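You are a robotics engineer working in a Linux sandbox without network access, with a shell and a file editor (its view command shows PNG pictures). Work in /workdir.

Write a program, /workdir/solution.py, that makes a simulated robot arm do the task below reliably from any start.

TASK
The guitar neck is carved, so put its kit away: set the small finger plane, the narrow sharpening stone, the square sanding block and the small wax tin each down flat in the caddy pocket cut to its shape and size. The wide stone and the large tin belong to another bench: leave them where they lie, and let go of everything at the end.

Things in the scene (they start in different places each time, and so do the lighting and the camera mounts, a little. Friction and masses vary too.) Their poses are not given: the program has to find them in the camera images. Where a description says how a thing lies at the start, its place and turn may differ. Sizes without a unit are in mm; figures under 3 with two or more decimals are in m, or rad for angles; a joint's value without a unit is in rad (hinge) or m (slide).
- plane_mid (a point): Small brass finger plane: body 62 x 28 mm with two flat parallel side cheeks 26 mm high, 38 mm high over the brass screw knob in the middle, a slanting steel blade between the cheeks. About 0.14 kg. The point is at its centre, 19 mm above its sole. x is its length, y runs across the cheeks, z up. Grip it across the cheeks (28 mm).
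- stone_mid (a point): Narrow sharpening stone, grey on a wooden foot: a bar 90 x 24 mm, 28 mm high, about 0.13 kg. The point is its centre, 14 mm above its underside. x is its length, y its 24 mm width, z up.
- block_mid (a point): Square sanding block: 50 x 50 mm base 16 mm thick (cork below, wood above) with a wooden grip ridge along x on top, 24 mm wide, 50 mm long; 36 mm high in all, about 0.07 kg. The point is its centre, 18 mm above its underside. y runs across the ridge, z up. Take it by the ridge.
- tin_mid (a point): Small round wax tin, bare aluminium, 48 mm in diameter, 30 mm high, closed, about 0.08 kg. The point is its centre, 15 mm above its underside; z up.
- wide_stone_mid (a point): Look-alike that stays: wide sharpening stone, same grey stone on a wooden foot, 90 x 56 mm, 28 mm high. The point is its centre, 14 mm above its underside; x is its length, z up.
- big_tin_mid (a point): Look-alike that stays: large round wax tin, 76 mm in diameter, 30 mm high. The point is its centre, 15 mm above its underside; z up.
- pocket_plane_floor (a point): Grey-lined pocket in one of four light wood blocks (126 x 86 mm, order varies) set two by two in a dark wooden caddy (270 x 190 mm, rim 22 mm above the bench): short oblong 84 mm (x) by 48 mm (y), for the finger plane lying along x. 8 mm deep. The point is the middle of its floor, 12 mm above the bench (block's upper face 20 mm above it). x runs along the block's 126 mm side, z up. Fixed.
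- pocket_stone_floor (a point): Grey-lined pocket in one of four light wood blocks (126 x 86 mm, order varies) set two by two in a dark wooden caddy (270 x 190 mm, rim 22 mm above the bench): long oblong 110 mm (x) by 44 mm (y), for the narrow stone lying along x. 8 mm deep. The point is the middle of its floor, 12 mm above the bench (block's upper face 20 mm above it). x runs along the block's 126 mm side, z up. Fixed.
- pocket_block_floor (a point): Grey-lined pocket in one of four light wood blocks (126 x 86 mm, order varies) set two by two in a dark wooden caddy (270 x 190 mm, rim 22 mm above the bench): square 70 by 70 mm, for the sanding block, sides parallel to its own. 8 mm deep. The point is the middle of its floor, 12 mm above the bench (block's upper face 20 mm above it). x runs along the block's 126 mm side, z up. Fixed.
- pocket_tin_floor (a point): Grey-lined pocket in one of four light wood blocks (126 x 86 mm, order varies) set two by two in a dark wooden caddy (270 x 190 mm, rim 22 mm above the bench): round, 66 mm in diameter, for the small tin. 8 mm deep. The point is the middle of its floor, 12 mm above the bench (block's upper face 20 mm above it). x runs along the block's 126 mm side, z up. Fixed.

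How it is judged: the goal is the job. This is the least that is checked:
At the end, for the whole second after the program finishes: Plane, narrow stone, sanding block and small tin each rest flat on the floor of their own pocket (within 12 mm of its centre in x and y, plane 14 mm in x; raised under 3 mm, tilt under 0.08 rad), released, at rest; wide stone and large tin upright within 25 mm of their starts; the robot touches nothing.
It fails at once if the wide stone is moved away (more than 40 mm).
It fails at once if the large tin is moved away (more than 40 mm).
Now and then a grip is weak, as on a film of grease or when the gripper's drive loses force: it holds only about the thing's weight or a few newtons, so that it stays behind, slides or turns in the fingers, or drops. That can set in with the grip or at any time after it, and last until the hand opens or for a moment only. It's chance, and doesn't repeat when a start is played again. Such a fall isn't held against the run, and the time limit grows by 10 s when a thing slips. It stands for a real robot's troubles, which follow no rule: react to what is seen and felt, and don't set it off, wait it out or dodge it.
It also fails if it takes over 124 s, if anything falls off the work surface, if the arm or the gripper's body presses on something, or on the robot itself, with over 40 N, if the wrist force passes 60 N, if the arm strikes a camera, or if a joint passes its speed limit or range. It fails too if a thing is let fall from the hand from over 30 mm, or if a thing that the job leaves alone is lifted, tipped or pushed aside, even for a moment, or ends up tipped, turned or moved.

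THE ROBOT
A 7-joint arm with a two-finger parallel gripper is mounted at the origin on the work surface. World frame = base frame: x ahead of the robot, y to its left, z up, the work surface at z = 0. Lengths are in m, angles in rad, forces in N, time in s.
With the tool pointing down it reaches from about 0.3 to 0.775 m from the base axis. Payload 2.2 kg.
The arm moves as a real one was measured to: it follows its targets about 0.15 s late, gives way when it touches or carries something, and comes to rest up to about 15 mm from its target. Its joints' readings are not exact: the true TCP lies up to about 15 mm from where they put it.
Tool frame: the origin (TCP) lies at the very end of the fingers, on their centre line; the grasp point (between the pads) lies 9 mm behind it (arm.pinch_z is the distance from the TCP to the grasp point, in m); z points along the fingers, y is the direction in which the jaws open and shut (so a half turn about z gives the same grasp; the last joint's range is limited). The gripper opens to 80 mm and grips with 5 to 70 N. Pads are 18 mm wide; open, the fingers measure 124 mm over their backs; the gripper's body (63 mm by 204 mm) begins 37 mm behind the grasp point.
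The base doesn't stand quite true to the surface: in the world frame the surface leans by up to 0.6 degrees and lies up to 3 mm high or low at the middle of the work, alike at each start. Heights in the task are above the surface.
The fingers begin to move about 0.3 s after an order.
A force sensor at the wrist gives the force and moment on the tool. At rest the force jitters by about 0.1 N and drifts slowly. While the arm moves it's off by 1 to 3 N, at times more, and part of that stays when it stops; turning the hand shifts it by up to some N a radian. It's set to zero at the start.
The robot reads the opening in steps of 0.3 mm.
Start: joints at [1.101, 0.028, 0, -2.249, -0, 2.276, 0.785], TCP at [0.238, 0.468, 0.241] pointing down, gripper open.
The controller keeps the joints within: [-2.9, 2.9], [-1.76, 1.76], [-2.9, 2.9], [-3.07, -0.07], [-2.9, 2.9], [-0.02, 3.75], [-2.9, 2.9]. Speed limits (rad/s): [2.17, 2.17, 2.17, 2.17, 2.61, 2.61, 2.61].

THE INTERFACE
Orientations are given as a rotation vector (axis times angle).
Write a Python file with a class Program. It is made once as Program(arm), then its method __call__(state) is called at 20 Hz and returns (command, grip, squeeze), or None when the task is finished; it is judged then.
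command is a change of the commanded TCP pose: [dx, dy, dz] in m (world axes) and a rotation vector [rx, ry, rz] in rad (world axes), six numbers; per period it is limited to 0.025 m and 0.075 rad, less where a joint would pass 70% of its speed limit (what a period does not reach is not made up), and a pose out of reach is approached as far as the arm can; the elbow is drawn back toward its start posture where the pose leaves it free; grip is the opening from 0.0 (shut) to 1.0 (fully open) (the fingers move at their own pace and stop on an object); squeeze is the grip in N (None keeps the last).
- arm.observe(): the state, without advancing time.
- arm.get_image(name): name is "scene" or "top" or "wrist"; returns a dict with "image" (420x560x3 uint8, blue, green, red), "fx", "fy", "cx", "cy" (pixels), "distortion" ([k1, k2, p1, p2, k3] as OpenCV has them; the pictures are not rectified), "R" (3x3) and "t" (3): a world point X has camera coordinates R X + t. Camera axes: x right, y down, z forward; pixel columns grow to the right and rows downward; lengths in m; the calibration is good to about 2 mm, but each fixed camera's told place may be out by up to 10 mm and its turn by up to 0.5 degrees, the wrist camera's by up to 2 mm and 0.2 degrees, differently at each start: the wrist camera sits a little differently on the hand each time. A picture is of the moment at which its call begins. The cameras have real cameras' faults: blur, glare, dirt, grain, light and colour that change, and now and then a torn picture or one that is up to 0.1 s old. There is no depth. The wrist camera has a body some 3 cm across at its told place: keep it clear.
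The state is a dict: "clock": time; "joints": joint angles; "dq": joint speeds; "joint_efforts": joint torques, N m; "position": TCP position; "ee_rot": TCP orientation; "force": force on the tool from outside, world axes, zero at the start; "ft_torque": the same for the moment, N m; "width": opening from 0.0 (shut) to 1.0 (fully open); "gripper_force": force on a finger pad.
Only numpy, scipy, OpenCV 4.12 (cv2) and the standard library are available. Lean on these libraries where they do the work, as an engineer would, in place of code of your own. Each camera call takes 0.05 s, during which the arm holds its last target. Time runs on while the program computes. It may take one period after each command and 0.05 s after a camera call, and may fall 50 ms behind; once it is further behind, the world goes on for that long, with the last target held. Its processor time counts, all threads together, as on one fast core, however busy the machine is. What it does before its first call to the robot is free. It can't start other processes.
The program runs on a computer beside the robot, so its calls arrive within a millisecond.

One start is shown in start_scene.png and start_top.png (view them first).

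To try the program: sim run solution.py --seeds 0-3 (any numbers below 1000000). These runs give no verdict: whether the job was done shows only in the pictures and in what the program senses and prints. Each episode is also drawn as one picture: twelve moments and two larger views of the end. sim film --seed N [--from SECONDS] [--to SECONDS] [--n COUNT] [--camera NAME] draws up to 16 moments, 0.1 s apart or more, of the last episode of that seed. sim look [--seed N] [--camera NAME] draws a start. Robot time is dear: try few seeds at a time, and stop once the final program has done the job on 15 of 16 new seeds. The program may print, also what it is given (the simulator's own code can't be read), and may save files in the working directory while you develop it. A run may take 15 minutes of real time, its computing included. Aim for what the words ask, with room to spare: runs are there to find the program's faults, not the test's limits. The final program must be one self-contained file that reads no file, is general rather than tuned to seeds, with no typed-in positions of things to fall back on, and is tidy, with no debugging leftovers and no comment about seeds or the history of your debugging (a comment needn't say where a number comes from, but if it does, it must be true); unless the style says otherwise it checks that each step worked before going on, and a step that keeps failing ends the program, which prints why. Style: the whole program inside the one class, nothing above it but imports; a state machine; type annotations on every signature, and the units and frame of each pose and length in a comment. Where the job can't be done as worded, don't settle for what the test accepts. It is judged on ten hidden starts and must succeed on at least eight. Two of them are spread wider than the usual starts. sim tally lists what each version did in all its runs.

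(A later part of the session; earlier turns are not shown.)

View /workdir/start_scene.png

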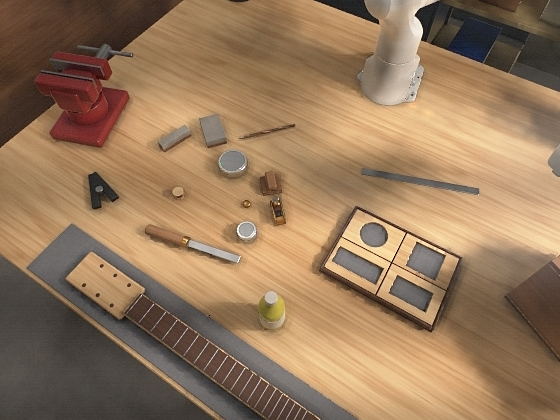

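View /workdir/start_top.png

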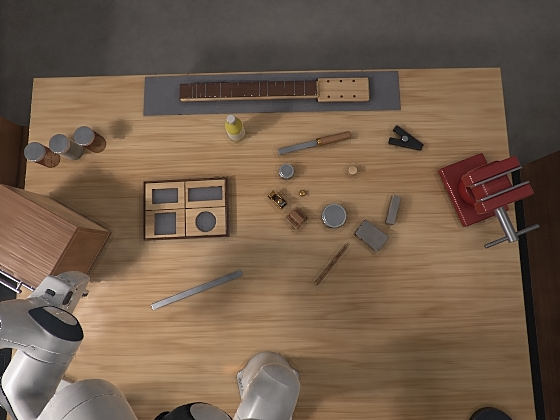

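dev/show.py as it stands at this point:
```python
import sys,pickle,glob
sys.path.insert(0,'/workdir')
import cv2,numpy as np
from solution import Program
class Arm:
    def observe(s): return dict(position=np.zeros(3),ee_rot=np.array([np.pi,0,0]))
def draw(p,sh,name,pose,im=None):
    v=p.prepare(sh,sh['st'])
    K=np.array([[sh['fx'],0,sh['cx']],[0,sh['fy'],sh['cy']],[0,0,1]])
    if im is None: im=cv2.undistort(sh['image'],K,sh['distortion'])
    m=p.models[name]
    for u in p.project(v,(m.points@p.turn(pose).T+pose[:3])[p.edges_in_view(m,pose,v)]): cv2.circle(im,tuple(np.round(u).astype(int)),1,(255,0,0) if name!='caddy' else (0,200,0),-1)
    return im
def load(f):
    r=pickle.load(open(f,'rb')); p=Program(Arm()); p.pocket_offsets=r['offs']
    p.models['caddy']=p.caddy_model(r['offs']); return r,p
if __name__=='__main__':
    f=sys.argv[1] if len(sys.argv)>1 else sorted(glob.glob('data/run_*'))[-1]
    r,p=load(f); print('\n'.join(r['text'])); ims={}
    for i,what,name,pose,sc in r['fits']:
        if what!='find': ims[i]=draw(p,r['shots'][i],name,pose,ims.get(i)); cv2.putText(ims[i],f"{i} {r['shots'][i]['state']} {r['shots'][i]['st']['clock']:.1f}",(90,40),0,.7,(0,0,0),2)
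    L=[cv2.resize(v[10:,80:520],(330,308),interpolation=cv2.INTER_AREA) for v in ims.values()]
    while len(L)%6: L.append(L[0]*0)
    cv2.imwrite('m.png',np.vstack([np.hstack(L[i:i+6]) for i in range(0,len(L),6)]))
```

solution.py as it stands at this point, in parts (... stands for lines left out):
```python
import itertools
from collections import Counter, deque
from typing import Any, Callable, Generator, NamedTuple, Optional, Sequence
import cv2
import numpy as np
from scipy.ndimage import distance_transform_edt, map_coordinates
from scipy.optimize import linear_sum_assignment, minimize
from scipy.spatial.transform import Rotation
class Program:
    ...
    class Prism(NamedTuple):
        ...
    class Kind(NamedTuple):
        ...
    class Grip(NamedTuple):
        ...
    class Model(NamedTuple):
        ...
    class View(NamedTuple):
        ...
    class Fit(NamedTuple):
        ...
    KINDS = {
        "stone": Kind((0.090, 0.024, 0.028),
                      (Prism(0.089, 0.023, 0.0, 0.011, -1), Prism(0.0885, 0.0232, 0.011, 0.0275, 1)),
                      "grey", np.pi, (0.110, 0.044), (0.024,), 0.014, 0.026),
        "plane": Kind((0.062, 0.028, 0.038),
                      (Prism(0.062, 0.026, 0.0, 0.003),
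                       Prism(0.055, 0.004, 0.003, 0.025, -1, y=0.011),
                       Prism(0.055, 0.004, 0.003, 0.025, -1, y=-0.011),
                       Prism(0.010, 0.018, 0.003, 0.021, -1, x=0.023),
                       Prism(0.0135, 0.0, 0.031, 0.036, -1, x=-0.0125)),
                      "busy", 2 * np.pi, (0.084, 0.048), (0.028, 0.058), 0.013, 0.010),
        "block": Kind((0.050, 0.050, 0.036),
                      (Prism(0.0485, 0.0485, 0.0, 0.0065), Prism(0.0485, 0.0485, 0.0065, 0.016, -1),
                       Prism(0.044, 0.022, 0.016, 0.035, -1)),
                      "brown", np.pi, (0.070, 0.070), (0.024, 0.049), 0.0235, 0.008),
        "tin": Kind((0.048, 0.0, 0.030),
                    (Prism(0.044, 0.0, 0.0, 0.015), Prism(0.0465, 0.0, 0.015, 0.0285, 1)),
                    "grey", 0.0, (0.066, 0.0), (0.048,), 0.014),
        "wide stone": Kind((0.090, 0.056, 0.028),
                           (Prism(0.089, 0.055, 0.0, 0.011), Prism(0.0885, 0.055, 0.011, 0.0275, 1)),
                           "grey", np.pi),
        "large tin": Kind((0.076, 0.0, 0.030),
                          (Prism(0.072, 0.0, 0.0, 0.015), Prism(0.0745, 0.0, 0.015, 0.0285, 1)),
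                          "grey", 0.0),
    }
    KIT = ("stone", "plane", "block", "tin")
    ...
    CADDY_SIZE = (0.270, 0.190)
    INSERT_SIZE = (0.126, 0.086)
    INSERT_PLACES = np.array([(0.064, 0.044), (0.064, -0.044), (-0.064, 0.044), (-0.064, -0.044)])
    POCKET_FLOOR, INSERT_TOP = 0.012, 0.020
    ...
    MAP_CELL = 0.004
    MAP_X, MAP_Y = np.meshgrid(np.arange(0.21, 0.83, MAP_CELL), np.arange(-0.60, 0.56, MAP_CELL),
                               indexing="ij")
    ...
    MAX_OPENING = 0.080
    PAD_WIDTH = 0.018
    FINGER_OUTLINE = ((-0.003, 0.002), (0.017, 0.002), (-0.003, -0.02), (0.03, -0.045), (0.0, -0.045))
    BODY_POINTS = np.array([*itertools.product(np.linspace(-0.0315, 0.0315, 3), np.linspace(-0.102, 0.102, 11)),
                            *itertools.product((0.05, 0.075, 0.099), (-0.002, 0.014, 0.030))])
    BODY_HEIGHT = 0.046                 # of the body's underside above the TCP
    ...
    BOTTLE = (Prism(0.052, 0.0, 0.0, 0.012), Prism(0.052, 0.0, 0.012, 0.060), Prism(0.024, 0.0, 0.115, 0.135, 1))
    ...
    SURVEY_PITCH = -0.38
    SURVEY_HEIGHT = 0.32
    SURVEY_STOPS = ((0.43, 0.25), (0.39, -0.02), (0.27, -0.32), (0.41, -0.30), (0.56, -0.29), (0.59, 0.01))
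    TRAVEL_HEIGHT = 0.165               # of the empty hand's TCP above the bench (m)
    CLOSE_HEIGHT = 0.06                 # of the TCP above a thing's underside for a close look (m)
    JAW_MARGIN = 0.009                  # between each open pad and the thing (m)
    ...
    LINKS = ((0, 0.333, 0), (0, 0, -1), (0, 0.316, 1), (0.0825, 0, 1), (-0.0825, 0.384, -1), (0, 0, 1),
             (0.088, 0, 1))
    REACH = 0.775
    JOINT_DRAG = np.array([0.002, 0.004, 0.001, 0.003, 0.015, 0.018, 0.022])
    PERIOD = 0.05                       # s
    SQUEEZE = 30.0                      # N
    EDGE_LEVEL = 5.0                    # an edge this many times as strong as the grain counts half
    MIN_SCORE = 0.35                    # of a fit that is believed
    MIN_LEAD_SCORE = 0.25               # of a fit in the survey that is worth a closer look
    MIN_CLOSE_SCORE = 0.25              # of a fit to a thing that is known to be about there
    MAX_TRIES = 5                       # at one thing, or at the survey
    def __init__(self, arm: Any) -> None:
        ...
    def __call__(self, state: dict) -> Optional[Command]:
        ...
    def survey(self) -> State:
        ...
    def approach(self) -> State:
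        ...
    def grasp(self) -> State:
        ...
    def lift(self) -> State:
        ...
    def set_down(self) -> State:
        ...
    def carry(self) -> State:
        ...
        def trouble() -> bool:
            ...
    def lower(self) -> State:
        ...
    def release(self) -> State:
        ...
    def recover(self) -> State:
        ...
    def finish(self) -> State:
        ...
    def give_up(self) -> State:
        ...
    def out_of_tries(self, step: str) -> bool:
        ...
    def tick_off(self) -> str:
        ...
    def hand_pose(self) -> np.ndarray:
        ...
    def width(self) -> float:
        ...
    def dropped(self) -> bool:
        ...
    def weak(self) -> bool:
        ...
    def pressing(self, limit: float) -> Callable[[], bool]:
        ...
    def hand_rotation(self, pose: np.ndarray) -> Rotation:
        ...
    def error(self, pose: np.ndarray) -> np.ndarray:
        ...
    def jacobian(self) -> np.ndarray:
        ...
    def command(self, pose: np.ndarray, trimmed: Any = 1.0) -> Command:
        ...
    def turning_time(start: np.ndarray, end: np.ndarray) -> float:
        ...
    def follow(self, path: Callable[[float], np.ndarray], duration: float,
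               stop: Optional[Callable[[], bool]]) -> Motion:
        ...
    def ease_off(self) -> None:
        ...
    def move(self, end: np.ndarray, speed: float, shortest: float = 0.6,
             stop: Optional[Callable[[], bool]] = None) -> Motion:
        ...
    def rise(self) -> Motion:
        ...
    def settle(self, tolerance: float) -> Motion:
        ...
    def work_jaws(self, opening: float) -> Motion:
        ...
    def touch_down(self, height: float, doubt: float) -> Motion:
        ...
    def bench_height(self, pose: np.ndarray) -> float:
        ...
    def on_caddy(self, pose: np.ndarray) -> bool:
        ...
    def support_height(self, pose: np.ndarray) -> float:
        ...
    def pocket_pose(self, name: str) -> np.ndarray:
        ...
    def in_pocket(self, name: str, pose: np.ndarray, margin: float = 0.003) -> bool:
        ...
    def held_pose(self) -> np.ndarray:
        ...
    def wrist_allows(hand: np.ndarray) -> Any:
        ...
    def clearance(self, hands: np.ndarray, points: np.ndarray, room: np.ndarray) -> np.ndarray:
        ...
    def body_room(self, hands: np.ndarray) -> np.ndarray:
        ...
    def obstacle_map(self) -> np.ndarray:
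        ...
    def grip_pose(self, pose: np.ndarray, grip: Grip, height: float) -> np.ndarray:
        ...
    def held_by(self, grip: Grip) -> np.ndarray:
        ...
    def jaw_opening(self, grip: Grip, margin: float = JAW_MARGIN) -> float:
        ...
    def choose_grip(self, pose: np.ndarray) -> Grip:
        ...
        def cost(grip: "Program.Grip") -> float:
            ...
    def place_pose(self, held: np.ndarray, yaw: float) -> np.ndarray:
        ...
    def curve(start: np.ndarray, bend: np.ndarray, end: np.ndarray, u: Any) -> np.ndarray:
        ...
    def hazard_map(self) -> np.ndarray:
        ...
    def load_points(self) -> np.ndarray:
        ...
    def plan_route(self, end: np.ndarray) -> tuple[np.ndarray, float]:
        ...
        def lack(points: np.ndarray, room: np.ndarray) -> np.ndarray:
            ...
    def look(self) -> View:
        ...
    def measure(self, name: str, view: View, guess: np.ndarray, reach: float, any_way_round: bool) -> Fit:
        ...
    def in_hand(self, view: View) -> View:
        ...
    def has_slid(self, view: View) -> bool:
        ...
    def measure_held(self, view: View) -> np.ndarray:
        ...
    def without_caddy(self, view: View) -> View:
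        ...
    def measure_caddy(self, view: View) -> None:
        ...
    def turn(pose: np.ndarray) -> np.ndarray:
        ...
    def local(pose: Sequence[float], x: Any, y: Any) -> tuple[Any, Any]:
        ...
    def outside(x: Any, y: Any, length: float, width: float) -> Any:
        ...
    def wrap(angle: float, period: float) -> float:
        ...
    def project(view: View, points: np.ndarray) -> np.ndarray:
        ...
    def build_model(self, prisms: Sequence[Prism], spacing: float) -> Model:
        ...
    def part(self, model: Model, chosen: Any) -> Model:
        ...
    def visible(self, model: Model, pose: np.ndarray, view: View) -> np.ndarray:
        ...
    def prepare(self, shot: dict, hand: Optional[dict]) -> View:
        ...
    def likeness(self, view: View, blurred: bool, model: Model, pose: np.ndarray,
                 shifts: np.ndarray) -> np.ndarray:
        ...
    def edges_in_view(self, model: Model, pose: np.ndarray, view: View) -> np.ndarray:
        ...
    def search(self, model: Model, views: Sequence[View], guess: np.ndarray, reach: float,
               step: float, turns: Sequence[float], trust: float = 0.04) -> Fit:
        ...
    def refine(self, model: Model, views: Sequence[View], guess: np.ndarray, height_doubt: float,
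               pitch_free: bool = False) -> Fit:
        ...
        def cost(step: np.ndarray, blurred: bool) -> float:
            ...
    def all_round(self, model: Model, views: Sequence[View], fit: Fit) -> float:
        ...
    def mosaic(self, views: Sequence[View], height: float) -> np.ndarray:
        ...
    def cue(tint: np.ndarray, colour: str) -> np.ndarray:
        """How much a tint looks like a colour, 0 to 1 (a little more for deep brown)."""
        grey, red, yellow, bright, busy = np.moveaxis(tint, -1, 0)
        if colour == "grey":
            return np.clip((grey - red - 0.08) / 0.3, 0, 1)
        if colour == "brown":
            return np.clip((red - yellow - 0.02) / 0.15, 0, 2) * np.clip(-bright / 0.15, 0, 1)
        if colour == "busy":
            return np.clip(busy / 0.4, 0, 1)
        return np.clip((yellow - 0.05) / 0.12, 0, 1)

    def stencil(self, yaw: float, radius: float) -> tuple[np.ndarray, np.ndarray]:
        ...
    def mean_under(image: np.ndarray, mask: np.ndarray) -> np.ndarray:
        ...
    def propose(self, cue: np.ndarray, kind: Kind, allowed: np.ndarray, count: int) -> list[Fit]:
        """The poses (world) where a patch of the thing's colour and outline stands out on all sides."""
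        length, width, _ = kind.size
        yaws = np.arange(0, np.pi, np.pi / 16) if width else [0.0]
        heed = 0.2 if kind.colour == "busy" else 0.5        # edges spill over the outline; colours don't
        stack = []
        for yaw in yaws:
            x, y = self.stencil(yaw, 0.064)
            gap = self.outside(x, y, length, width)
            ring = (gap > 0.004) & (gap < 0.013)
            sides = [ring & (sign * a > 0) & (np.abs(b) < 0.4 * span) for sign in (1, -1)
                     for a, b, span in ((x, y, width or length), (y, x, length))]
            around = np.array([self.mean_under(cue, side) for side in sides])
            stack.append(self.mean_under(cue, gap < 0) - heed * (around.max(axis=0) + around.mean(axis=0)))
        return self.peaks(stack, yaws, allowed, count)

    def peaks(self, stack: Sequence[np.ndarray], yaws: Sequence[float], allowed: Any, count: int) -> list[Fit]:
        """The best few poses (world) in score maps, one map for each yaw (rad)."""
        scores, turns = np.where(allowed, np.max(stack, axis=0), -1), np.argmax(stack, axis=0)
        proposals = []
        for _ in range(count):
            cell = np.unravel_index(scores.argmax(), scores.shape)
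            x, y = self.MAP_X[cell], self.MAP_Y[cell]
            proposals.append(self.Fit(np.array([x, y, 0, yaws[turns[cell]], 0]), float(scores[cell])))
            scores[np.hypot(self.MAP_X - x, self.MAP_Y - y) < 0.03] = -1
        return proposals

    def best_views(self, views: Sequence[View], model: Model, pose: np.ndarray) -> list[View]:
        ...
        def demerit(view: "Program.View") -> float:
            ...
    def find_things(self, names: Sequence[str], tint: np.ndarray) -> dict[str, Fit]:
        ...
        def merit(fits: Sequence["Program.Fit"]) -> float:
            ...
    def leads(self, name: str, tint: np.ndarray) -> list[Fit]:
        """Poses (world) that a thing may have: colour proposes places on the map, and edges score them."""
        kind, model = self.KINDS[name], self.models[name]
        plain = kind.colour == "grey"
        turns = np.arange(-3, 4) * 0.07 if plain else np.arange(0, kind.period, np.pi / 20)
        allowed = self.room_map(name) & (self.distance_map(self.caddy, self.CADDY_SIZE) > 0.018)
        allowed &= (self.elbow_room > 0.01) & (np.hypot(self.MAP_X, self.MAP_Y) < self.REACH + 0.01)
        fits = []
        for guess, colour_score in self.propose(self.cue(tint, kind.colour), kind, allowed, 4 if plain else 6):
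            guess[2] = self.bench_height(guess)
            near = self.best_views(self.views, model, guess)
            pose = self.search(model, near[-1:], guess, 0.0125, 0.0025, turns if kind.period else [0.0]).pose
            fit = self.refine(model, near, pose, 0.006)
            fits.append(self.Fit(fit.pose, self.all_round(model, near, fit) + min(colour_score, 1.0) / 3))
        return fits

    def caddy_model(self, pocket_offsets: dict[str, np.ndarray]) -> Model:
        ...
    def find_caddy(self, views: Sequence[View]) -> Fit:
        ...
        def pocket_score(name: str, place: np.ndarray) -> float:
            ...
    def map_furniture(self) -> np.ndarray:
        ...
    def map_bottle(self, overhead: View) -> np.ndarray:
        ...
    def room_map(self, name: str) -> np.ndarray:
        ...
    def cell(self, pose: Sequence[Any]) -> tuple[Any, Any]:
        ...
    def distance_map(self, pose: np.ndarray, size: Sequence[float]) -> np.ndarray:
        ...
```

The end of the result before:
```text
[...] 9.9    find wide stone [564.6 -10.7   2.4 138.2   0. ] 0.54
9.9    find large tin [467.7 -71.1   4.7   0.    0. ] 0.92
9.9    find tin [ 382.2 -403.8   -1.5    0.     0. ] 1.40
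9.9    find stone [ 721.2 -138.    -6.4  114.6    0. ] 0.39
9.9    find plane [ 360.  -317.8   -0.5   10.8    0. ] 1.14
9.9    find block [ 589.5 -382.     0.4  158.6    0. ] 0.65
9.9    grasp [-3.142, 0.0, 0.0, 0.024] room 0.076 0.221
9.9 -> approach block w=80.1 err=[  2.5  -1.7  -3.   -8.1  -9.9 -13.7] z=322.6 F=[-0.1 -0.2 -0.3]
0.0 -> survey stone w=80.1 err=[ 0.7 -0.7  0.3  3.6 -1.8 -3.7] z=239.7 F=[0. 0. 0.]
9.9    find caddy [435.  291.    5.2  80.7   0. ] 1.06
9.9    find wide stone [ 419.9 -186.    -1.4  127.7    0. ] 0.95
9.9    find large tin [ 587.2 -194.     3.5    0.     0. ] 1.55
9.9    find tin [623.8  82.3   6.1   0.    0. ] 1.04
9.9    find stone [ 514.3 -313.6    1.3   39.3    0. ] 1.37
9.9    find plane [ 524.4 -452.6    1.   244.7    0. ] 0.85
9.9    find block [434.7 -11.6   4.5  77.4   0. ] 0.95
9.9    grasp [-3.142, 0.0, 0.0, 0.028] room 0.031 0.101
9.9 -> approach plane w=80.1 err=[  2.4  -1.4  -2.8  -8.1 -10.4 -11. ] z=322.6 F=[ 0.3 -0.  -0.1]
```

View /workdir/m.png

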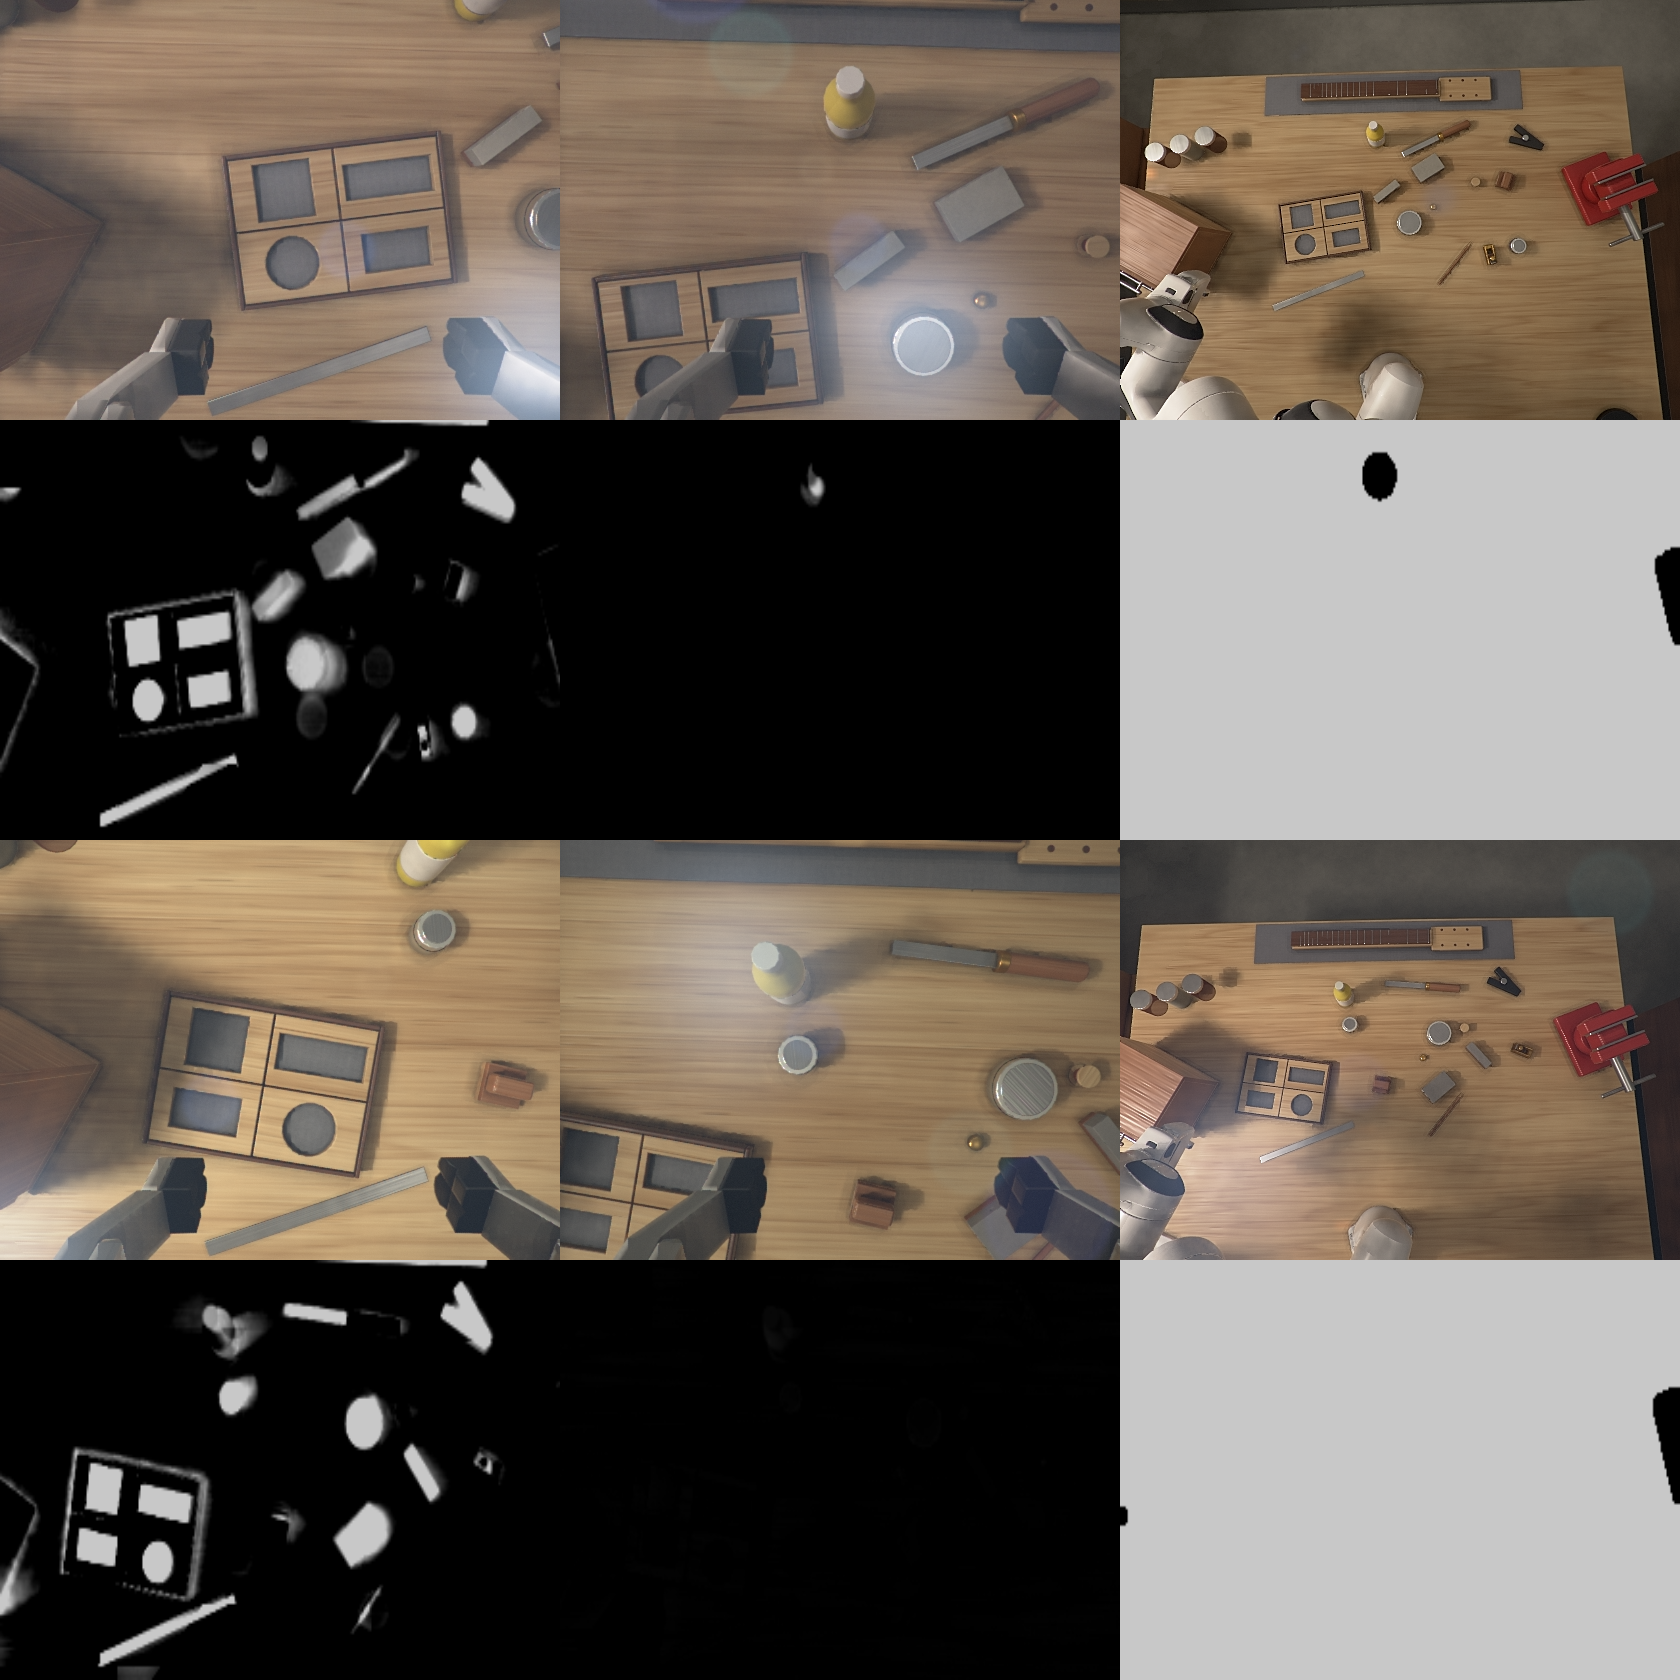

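```bash
cd /workdir && cat > dev/mkset.py <<'E'
import pickle,glob,numpy as np
S=[];keys=[]
for f in sorted(glob.glob('data/run_*.pkl'))[1:]:
    r=pickle.load(open(f,'rb')); sh=[s for s in r['shots'][1:7] if s['state']=='survey' and s['name']=='wrist']
    k=np.array(r['shots'][0]['t'])
    if any(np.allclose(k,q) for q in keys): continue
    keys.append(k); S.append((f[-10:-4],r['shots'][0],sh))
pickle.dump(S,open('data/set.pk','wb')); print(len(S))
E
python3 dev/mkset.py; cat > dev/t19.py <<'E'
import sys; sys.path.insert(0,'dev')
from show import *
np.set_printoptions(suppress=True,linewidth=200,precision=2)
ims=[]
for n,top,sh in pickle.load(open('data/set.pk','rb')):
    p=Program(Arm()); p.views=[p.prepare(s,s['st']) for s in sh]; c=p.find_caddy(p.views); p.caddy=c.pose; ov=p.prepare(top,None)
    fr=p.map_furniture(); yy=p.MAP_Y[(fr==0)&(p.MAP_Y>0)]; vy=p.MAP_Y[(fr==0)&(p.MAP_Y<0)]
    sc=[]
    for V in([ov]+p.views,[ov],p.views):
        b=p.mean_under(p.cue(p.mosaic(V,.09),'yellow'),np.hypot(*p.stencil(0.0, 0.028)) < 0.028); sc.append([q.score for q in p.peaks([b],[0.],True,3)][::2])
    print(n,'dark',np.percentile(sh[0]['image'],.5,axis=(0,1)),np.median(sh[0]['image'],axis=(0,1)),'chest %.3f %4d vise %.3f'%(yy.min() if len(yy) else 0,len(yy),vy.max()),*np.array(sc))
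    t=p.mosaic(p.views,c.pose[2]+.02)[20:110,-50:]; t2=p.mosaic([ov],c.pose[2]+.02)[20:110,-50:]
    ims.append(np.hstack([cv2.cvtColor((x*128+128).clip(0,255).astype(np.uint8),8) for x in((t[...,1]-t[...,2])/.3,t[...,3]/1,(t2[...,1]-t2[...,2])/.3)]+[np.zeros((90,4,3),np.uint8)]))
while len(ims)%7: ims.append(ims[0]*0)
cv2.imwrite('m.png',cv2.resize(np.vstack([np.hstack(ims[i:i+7]) for i in range(0,len(ims),7)]),None,fx=1.7,fy=1.7))
E
export OMP_NUM_THREADS=1 OPENBLAS_NUM_THREADS=1; python3 dev/t19.py
```

View /workdir/m.png

```text
36
850263 dark [18. 24. 31.] [100. 136. 172.] chest 0.492  237 vise -0.552 [0.58 0.23] [0.55 0.21] [0.65 0.24]
656914 dark [49. 55. 58.] [174. 224. 251.] chest 0.452 1149 vise -0.552 [0.65 0.27] [0.79 0.32] [0.41 0.17]
049501 dark [24. 29. 49.] [ 92. 126. 164.] chest 0.492  336 vise -0.556 [0.68 0.29] [0.74 0.28] [0.85 0.34]
293025 dark [27. 29. 41.] [105. 137. 175.] chest 0.492  388 vise -0.556 [0.75 0.27] [0.76 0.29] [0.79 0.31]
364765 dark [26. 23. 35.] [115. 145. 176.] chest 0.492  132 vise -0.552 [0.73 0.25] [0.75 0.27] [0.81 0.28]
455076 dark [15. 18. 20.] [ 99. 132. 163.] chest 0.492  418 vise -0.556 [0.45 0.18] [0.48 0.19] [0.62 0.26]
541807 dark [26. 31. 33.] [ 88. 120. 150.] chest 0.488  400 vise -0.556 [0.46 0.17] [0.72 0.29] [0.47 0.2 ]
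727503 dark [23. 28. 33.] [103. 139. 170.] chest 0.492  306 vise -0.556 [0.65 0.27] [0.72 0.28] [0.64 0.28]
187217 dark [39. 38. 44.] [105. 135. 176.] chest 0.484  158 vise -0.556 [0.43 0.14] [0.57 0.21] [0.4  0.19]
784778 dark [26. 27. 28.] [112. 146. 190.] chest 0.496  160 vise -0.560 [0.78 0.3 ] [0.79 0.29] [0.76 0.29]
445722 dark [13. 16. 22.] [106. 147. 188.] chest 0.492  406 vise -0.556 [0.67 0.29] [0.75 0.33] [0.65 0.3 ]
575648 dark [13. 25. 39.] [104. 146. 187.] chest 0.488  468 vise -0.556 [0.69 0.28] [0.42 0.16] [0.79 0.31]
245469 dark [34. 36. 39.] [ 98. 132. 163.] chest 0.552   15 vise -0.556 [0.34 0.15] [0.69 0.31] [0.31 0.13]
663266 dark [ 6.  8. 18.] [ 92. 130. 165.] chest 0.488  463 vise -0.556 [0.59 0.26] [0.71 0.26] [0.62 0.26]
039777 dark [ 8. 10. 18.] [ 89. 124. 155.] chest 0.492  353 vise -0.556 [0.47 0.22] [0.23 0.11] [0.61 0.26]
144944 dark [17. 18. 35.] [117. 157. 201.] chest 0.488  231 vise -0.556 [0.4  0.18] [0.58 0.23] [0.43 0.18]
681521 dark [50. 58. 69.] [143. 186. 223.] chest 0.488  431 vise -0.556 [0.55 0.2 ] [0.72 0.26] [0.42 0.18]
331889 dark [10. 13. 37.] [ 92. 128. 168.] chest 0.504  271 vise -0.556 [0.51 0.25] [0.75 0.28] [0.66 0.25]
211722 dark [29. 34. 35.] [105. 142. 175.] chest 0.492  275 vise -0.556 [0.52 0.21] [0.7  0.27] [0.49 0.21]
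508069 dark [26. 39. 58.] [127. 169. 215.] chest 0.492  413 vise -0.556 [0.73 0.26] [0.76 0.28] [0.73 0.3 ]
375215 dark [19. 30. 45.] [123. 170. 215.] chest 0.492  434 vise -0.556 [0.37 0.16] [0.48 0.2 ] [0.5  0.23]
730384 dark [29. 40. 50.] [110. 150. 191.] chest 0.000    0 vise -0.552 [0.69 0.28] [0.77 0.32] [0.67 0.28]
071555 dark [17. 30. 46.] [105. 144. 183.] chest 0.488  465 vise -0.556 [0.65 0.24] [0.77 0.28] [0.72 0.26]
777119 dark [25. 51. 65.] [161. 224. 245.] chest 0.492  474 vise -0.556 [0.45 0.18] [0.55 0.25] [0.54 0.24]
820830 dark [27. 27. 29.] [105. 128. 150.] chest 0.492  311 vise -0.556 [0.37 0.14] [0.58 0.22] [0.49 0.22]
961092 dark [12. 14. 14.] [ 94. 128. 153.] chest 0.488  296 vise -0.556 [0.51 0.2 ] [0.57 0.22] [0.78 0.28]
403637 dark [10. 18. 29.] [ 94. 132. 167.] chest 0.492  370 vise -0.552 [0.58 0.21] [0.71 0.3 ] [0.63 0.28]
691616 dark [15. 21. 33.] [126. 176. 224.] chest 0.508  143 vise -0.556 [0.65 0.27] [0.65 0.27] [0.69 0.28]
447293 dark [12. 24. 37.] [ 90. 128. 154.] chest 0.468  505 vise -0.560 [0.31 0.2 ] [0.53 0.24] [0.5  0.22]
510611 dark [15. 28. 44.] [107. 140. 174.] chest 0.488  452 vise -0.556 [0.64 0.23] [0.64 0.24] [0.72 0.26]
908066 dark [18. 28. 39.] [102. 145. 174.] chest 0.488  382 vise -0.556 [0.4  0.17] [0.02 0.01] [0.71 0.28]
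620818 dark [20. 26. 30.] [112. 140. 171.] chest 0.492  438 vise -0.552 [0.47 0.21] [0.59 0.25] [0.49 0.23]
833456 dark [26. 35. 52.] [113. 150. 194.] chest 0.492  355 vise -0.556 [0.77 0.32] [0.78 0.3 ] [0.76 0.29]
044705 dark [20. 32. 52.] [108. 148. 193.] chest 0.488  311 vise -0.556 [0.49 0.18] [0.65 0.27] [0.65 0.3 ]
987284 dark [53. 48. 41.] [106. 140. 169.] chest 0.556    6 vise -0.556 [0.15 0.07] [0.59 0.22] [0.05 0.03]
858860 dark [64. 59. 56.] [103. 122. 146.] chest 0.000    0 vise -0.560 [0.34 0.12] [0.68 0.25] [0.3  0.14]
```

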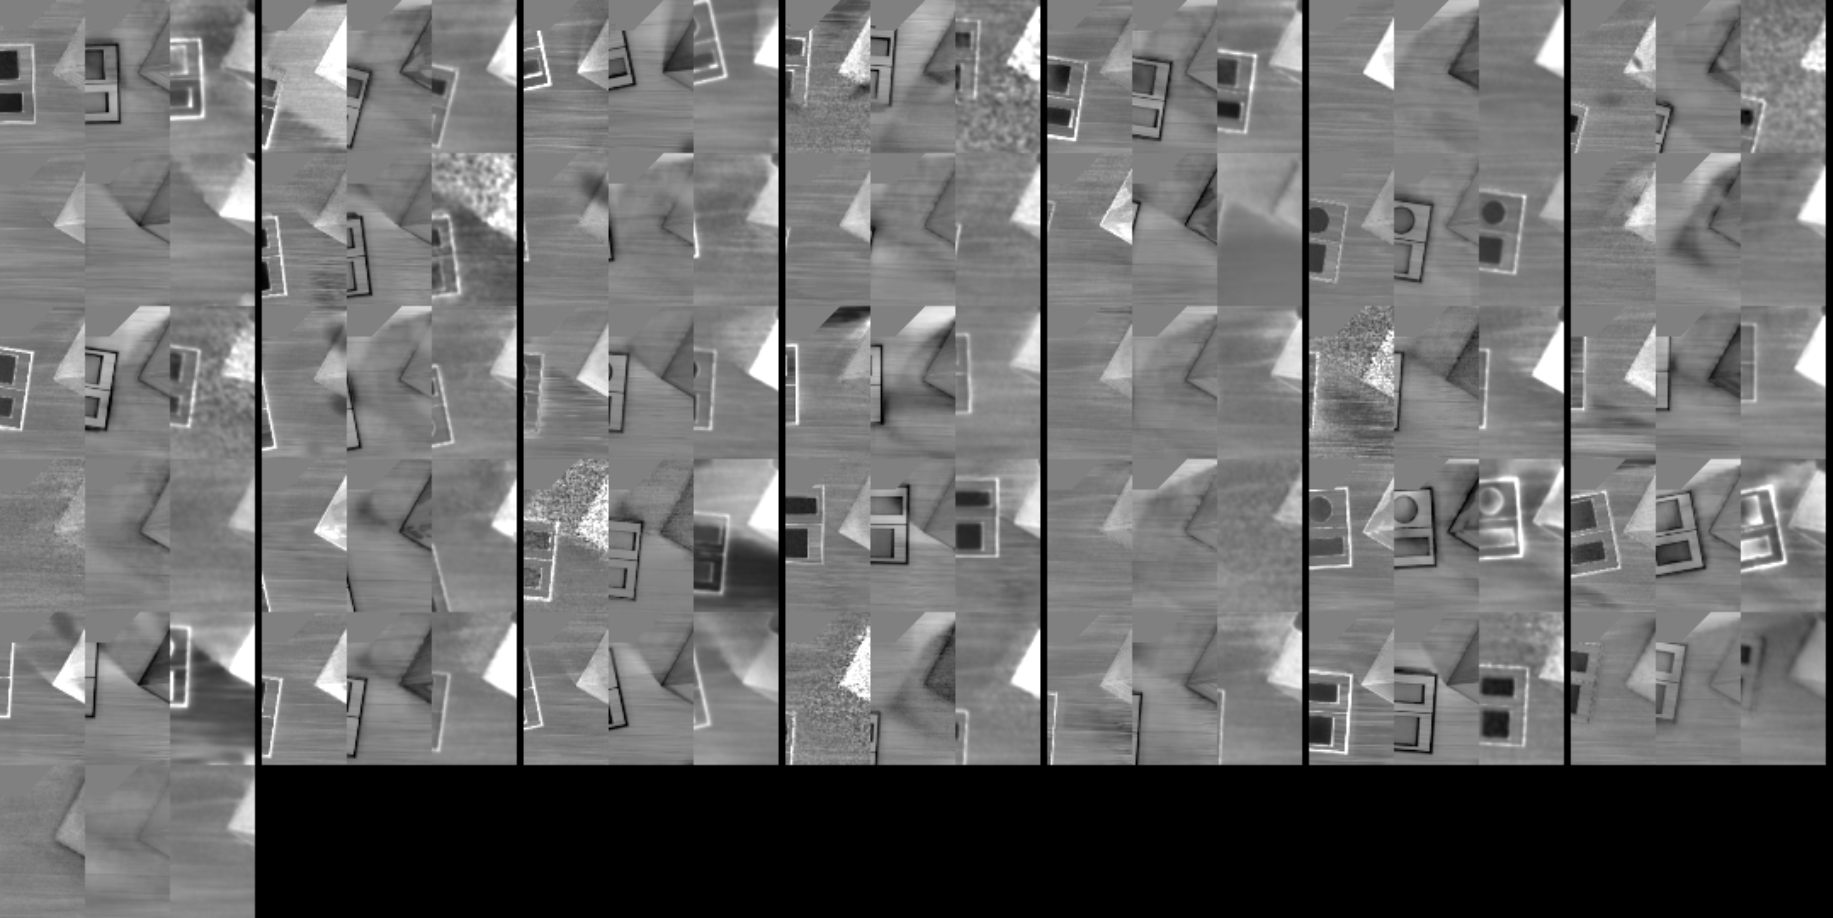

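```bash
cd /workdir && cat > dev/t20.py <<'E'
import sys; sys.path.insert(0,'dev')
from show import *
np.set_printoptions(suppress=True,linewidth=200,precision=2)
src=open('solution.py').read()
def mk(heed,rad,cue=None):
    d={}; s=src.replace('else 0.5        #',f'else {heed}        #').replace("self.MAP_Y - y) < 0.03] = -1",f"self.MAP_Y - y) < {rad}] = -1").replace("4 if plain else 6","14").replace("guess, 0.0125, 0.0025","guess, 0.02, 0.0025")
    if cue: s=s.replace("(grey - red - 0.08) / 0.3",cue)
    exec(s,d); return d['Program'](Arm())
vs=[mk(.5,.03),mk(.3,.03),mk(.3,.045),mk(.2,.045),mk(.1,.045),mk(.3,.045,"(grey - red - 0.08) / 0.5")]
for n,top,sh in pickle.load(open('data/set.pk','rb'))[int(sys.argv[1])::4]:
    p=vs[2]; p.things={}; p.views=[p.prepare(s,s['st']) for s in sh]; c=p.find_caddy(p.views); p.caddy=c.pose; p.heights=[(*c.pose[:3],1)]
    tint=p.mosaic(p.views,c.pose[2]+.025); T=p.find_things(("wide stone", "large tin", "tin", "stone"),tint)
    allowed=(p.distance_map(p.caddy, p.CADDY_SIZE) > 0.018)&(np.hypot(p.MAP_X, p.MAP_Y) < p.REACH + 0.01); o=[]
    for q in vs:
        row=''
        for k,f in T.items():
            P=q.propose(q.cue(tint,'grey'),q.KINDS[k],allowed,12)
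            ok=[i for i,g in enumerate(P) if np.abs(g.pose-f.pose)[:2].max()<.02 and abs(q.wrap(g.pose[3]-f.pose[3],q.KINDS[k].period))<.27]
            row+='%x'%ok[0] if ok else '-'
        o.append(row)
    print(n,np.array([f.score for f in T.values()]),*o)
E
export OMP_NUM_THREADS=1 OPENBLAS_NUM_THREADS=1; for i in 0 1 2 3; do python3 dev/t20.py $i > dev/o$i.txt & done; wait; cat dev/o[0123].txt
```

```text
850263 [1.54 1.56 1.51 1.28] 0000 0000 0000 0000 0000 0000
364765 [1.41 1.58 1.83 1.27] 0000 0000 0000 0000 0000 0000
187217 [1.23 1.66 1.58 1.3 ] 0000 0000 0000 0000 0000 0000
245469 [1.4  1.59 1.47 1.28] 0000 0000 0000 0000 0000 1000
681521 [1.41 1.34 1.68 1.33] 0000 0000 0000 0000 0000 0000
375215 [1.41 1.68 1.66 1.33] 0000 0000 0000 0000 0000 0000
820830 [1.19 1.66 1.59 1.46] 0000 0000 0000 0000 0000 0000
447293 [1.44 1.47 1.55 1.24] 0000 0000 0000 0000 0000 0000
833456 [1.51 1.69 1.53 1.42] 0000 0000 0000 0000 0000 0000
656914 [1.41 1.53 1.33 1.13] 0000 0001 0001 0002 0002 0001
455076 [1.34 1.51 1.46 1.32] 0000 0000 0000 0000 0000 1000
784778 [1.36 1.65 1.7  1.47] 0000 0000 0000 0000 0000 0000
663266 [1.44 1.6  1.52 1.49] 0000 0000 0000 0000 0000 0000
331889 [1.47 1.47 1.44 1.45] 0000 0000 0000 0000 0000 0000
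730384 [1.35 1.54 1.63 1.26] 0000 0000 0000 0000 0000 0000
961092 [1.47 1.51 1.59 1.34] 0000 0000 0000 0000 0000 0000
510611 [1.44 1.63 1.65 1.5 ] 0000 0000 0000 0000 0000 0000
044705 [1.38 1.58 1.44 1.63] 0000 0000 0000 0000 0000 0000
049501 [1.26 1.62 1.76 1.42] 0000 0000 0000 0000 0000 0000
541807 [1.38 1.59 1.51 1.29] 0000 0000 0000 0000 0000 0000
445722 [1.39 1.63 1.58 1.44] 0000 0000 0000 0000 0000 0000
039777 [1.35 1.52 1.6  1.41] 0000 0000 0000 0000 0000 0000
211722 [1.42 1.48 1.41 1.47] 0000 0000 0000 0000 0000 0000
071555 [1.42 1.63 1.53 1.45] 0000 0000 0000 0000 0000 0000
403637 [1.4  1.63 1.56 1.46] 0000 0000 0000 0000 0000 0000
908066 [0.92 1.45 1.4  1.36] 0000 0000 0000 0000 0000 0000
987284 [1.06 1.57 1.11 1.39] 1000 0000 0000 0000 0000 0000
293025 [1.32 1.55 1.54 1.23] 0000 0000 0000 0000 0000 0000
727503 [1.39 1.55 1.62 1.36] 0000 0000 0000 0000 0000 0000
575648 [1.47 1.53 1.55 1.39] 0000 0000 0000 0000 0000 0000
144944 [1.21 1.55 1.43 1.46] 0000 0000 0000 0000 0000 0000
508069 [1.29 1.52 1.33 1.1 ] 0000 0000 0000 0000 0000 0000
777119 [1.05 1.25 1.42 1.18] 0000 0000 0000 0000 0000 1000
691616 [1.47 1.49 1.52 1.43] 0000 0000 0000 0000 0000 0000
620818 [1.2  1.4  1.56 1.07] 0000 0000 0000 0000 0000 1000
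858860 [0.36 0.99 1.41 0.68] 3108 4003 4003 4001 5002 3003
```

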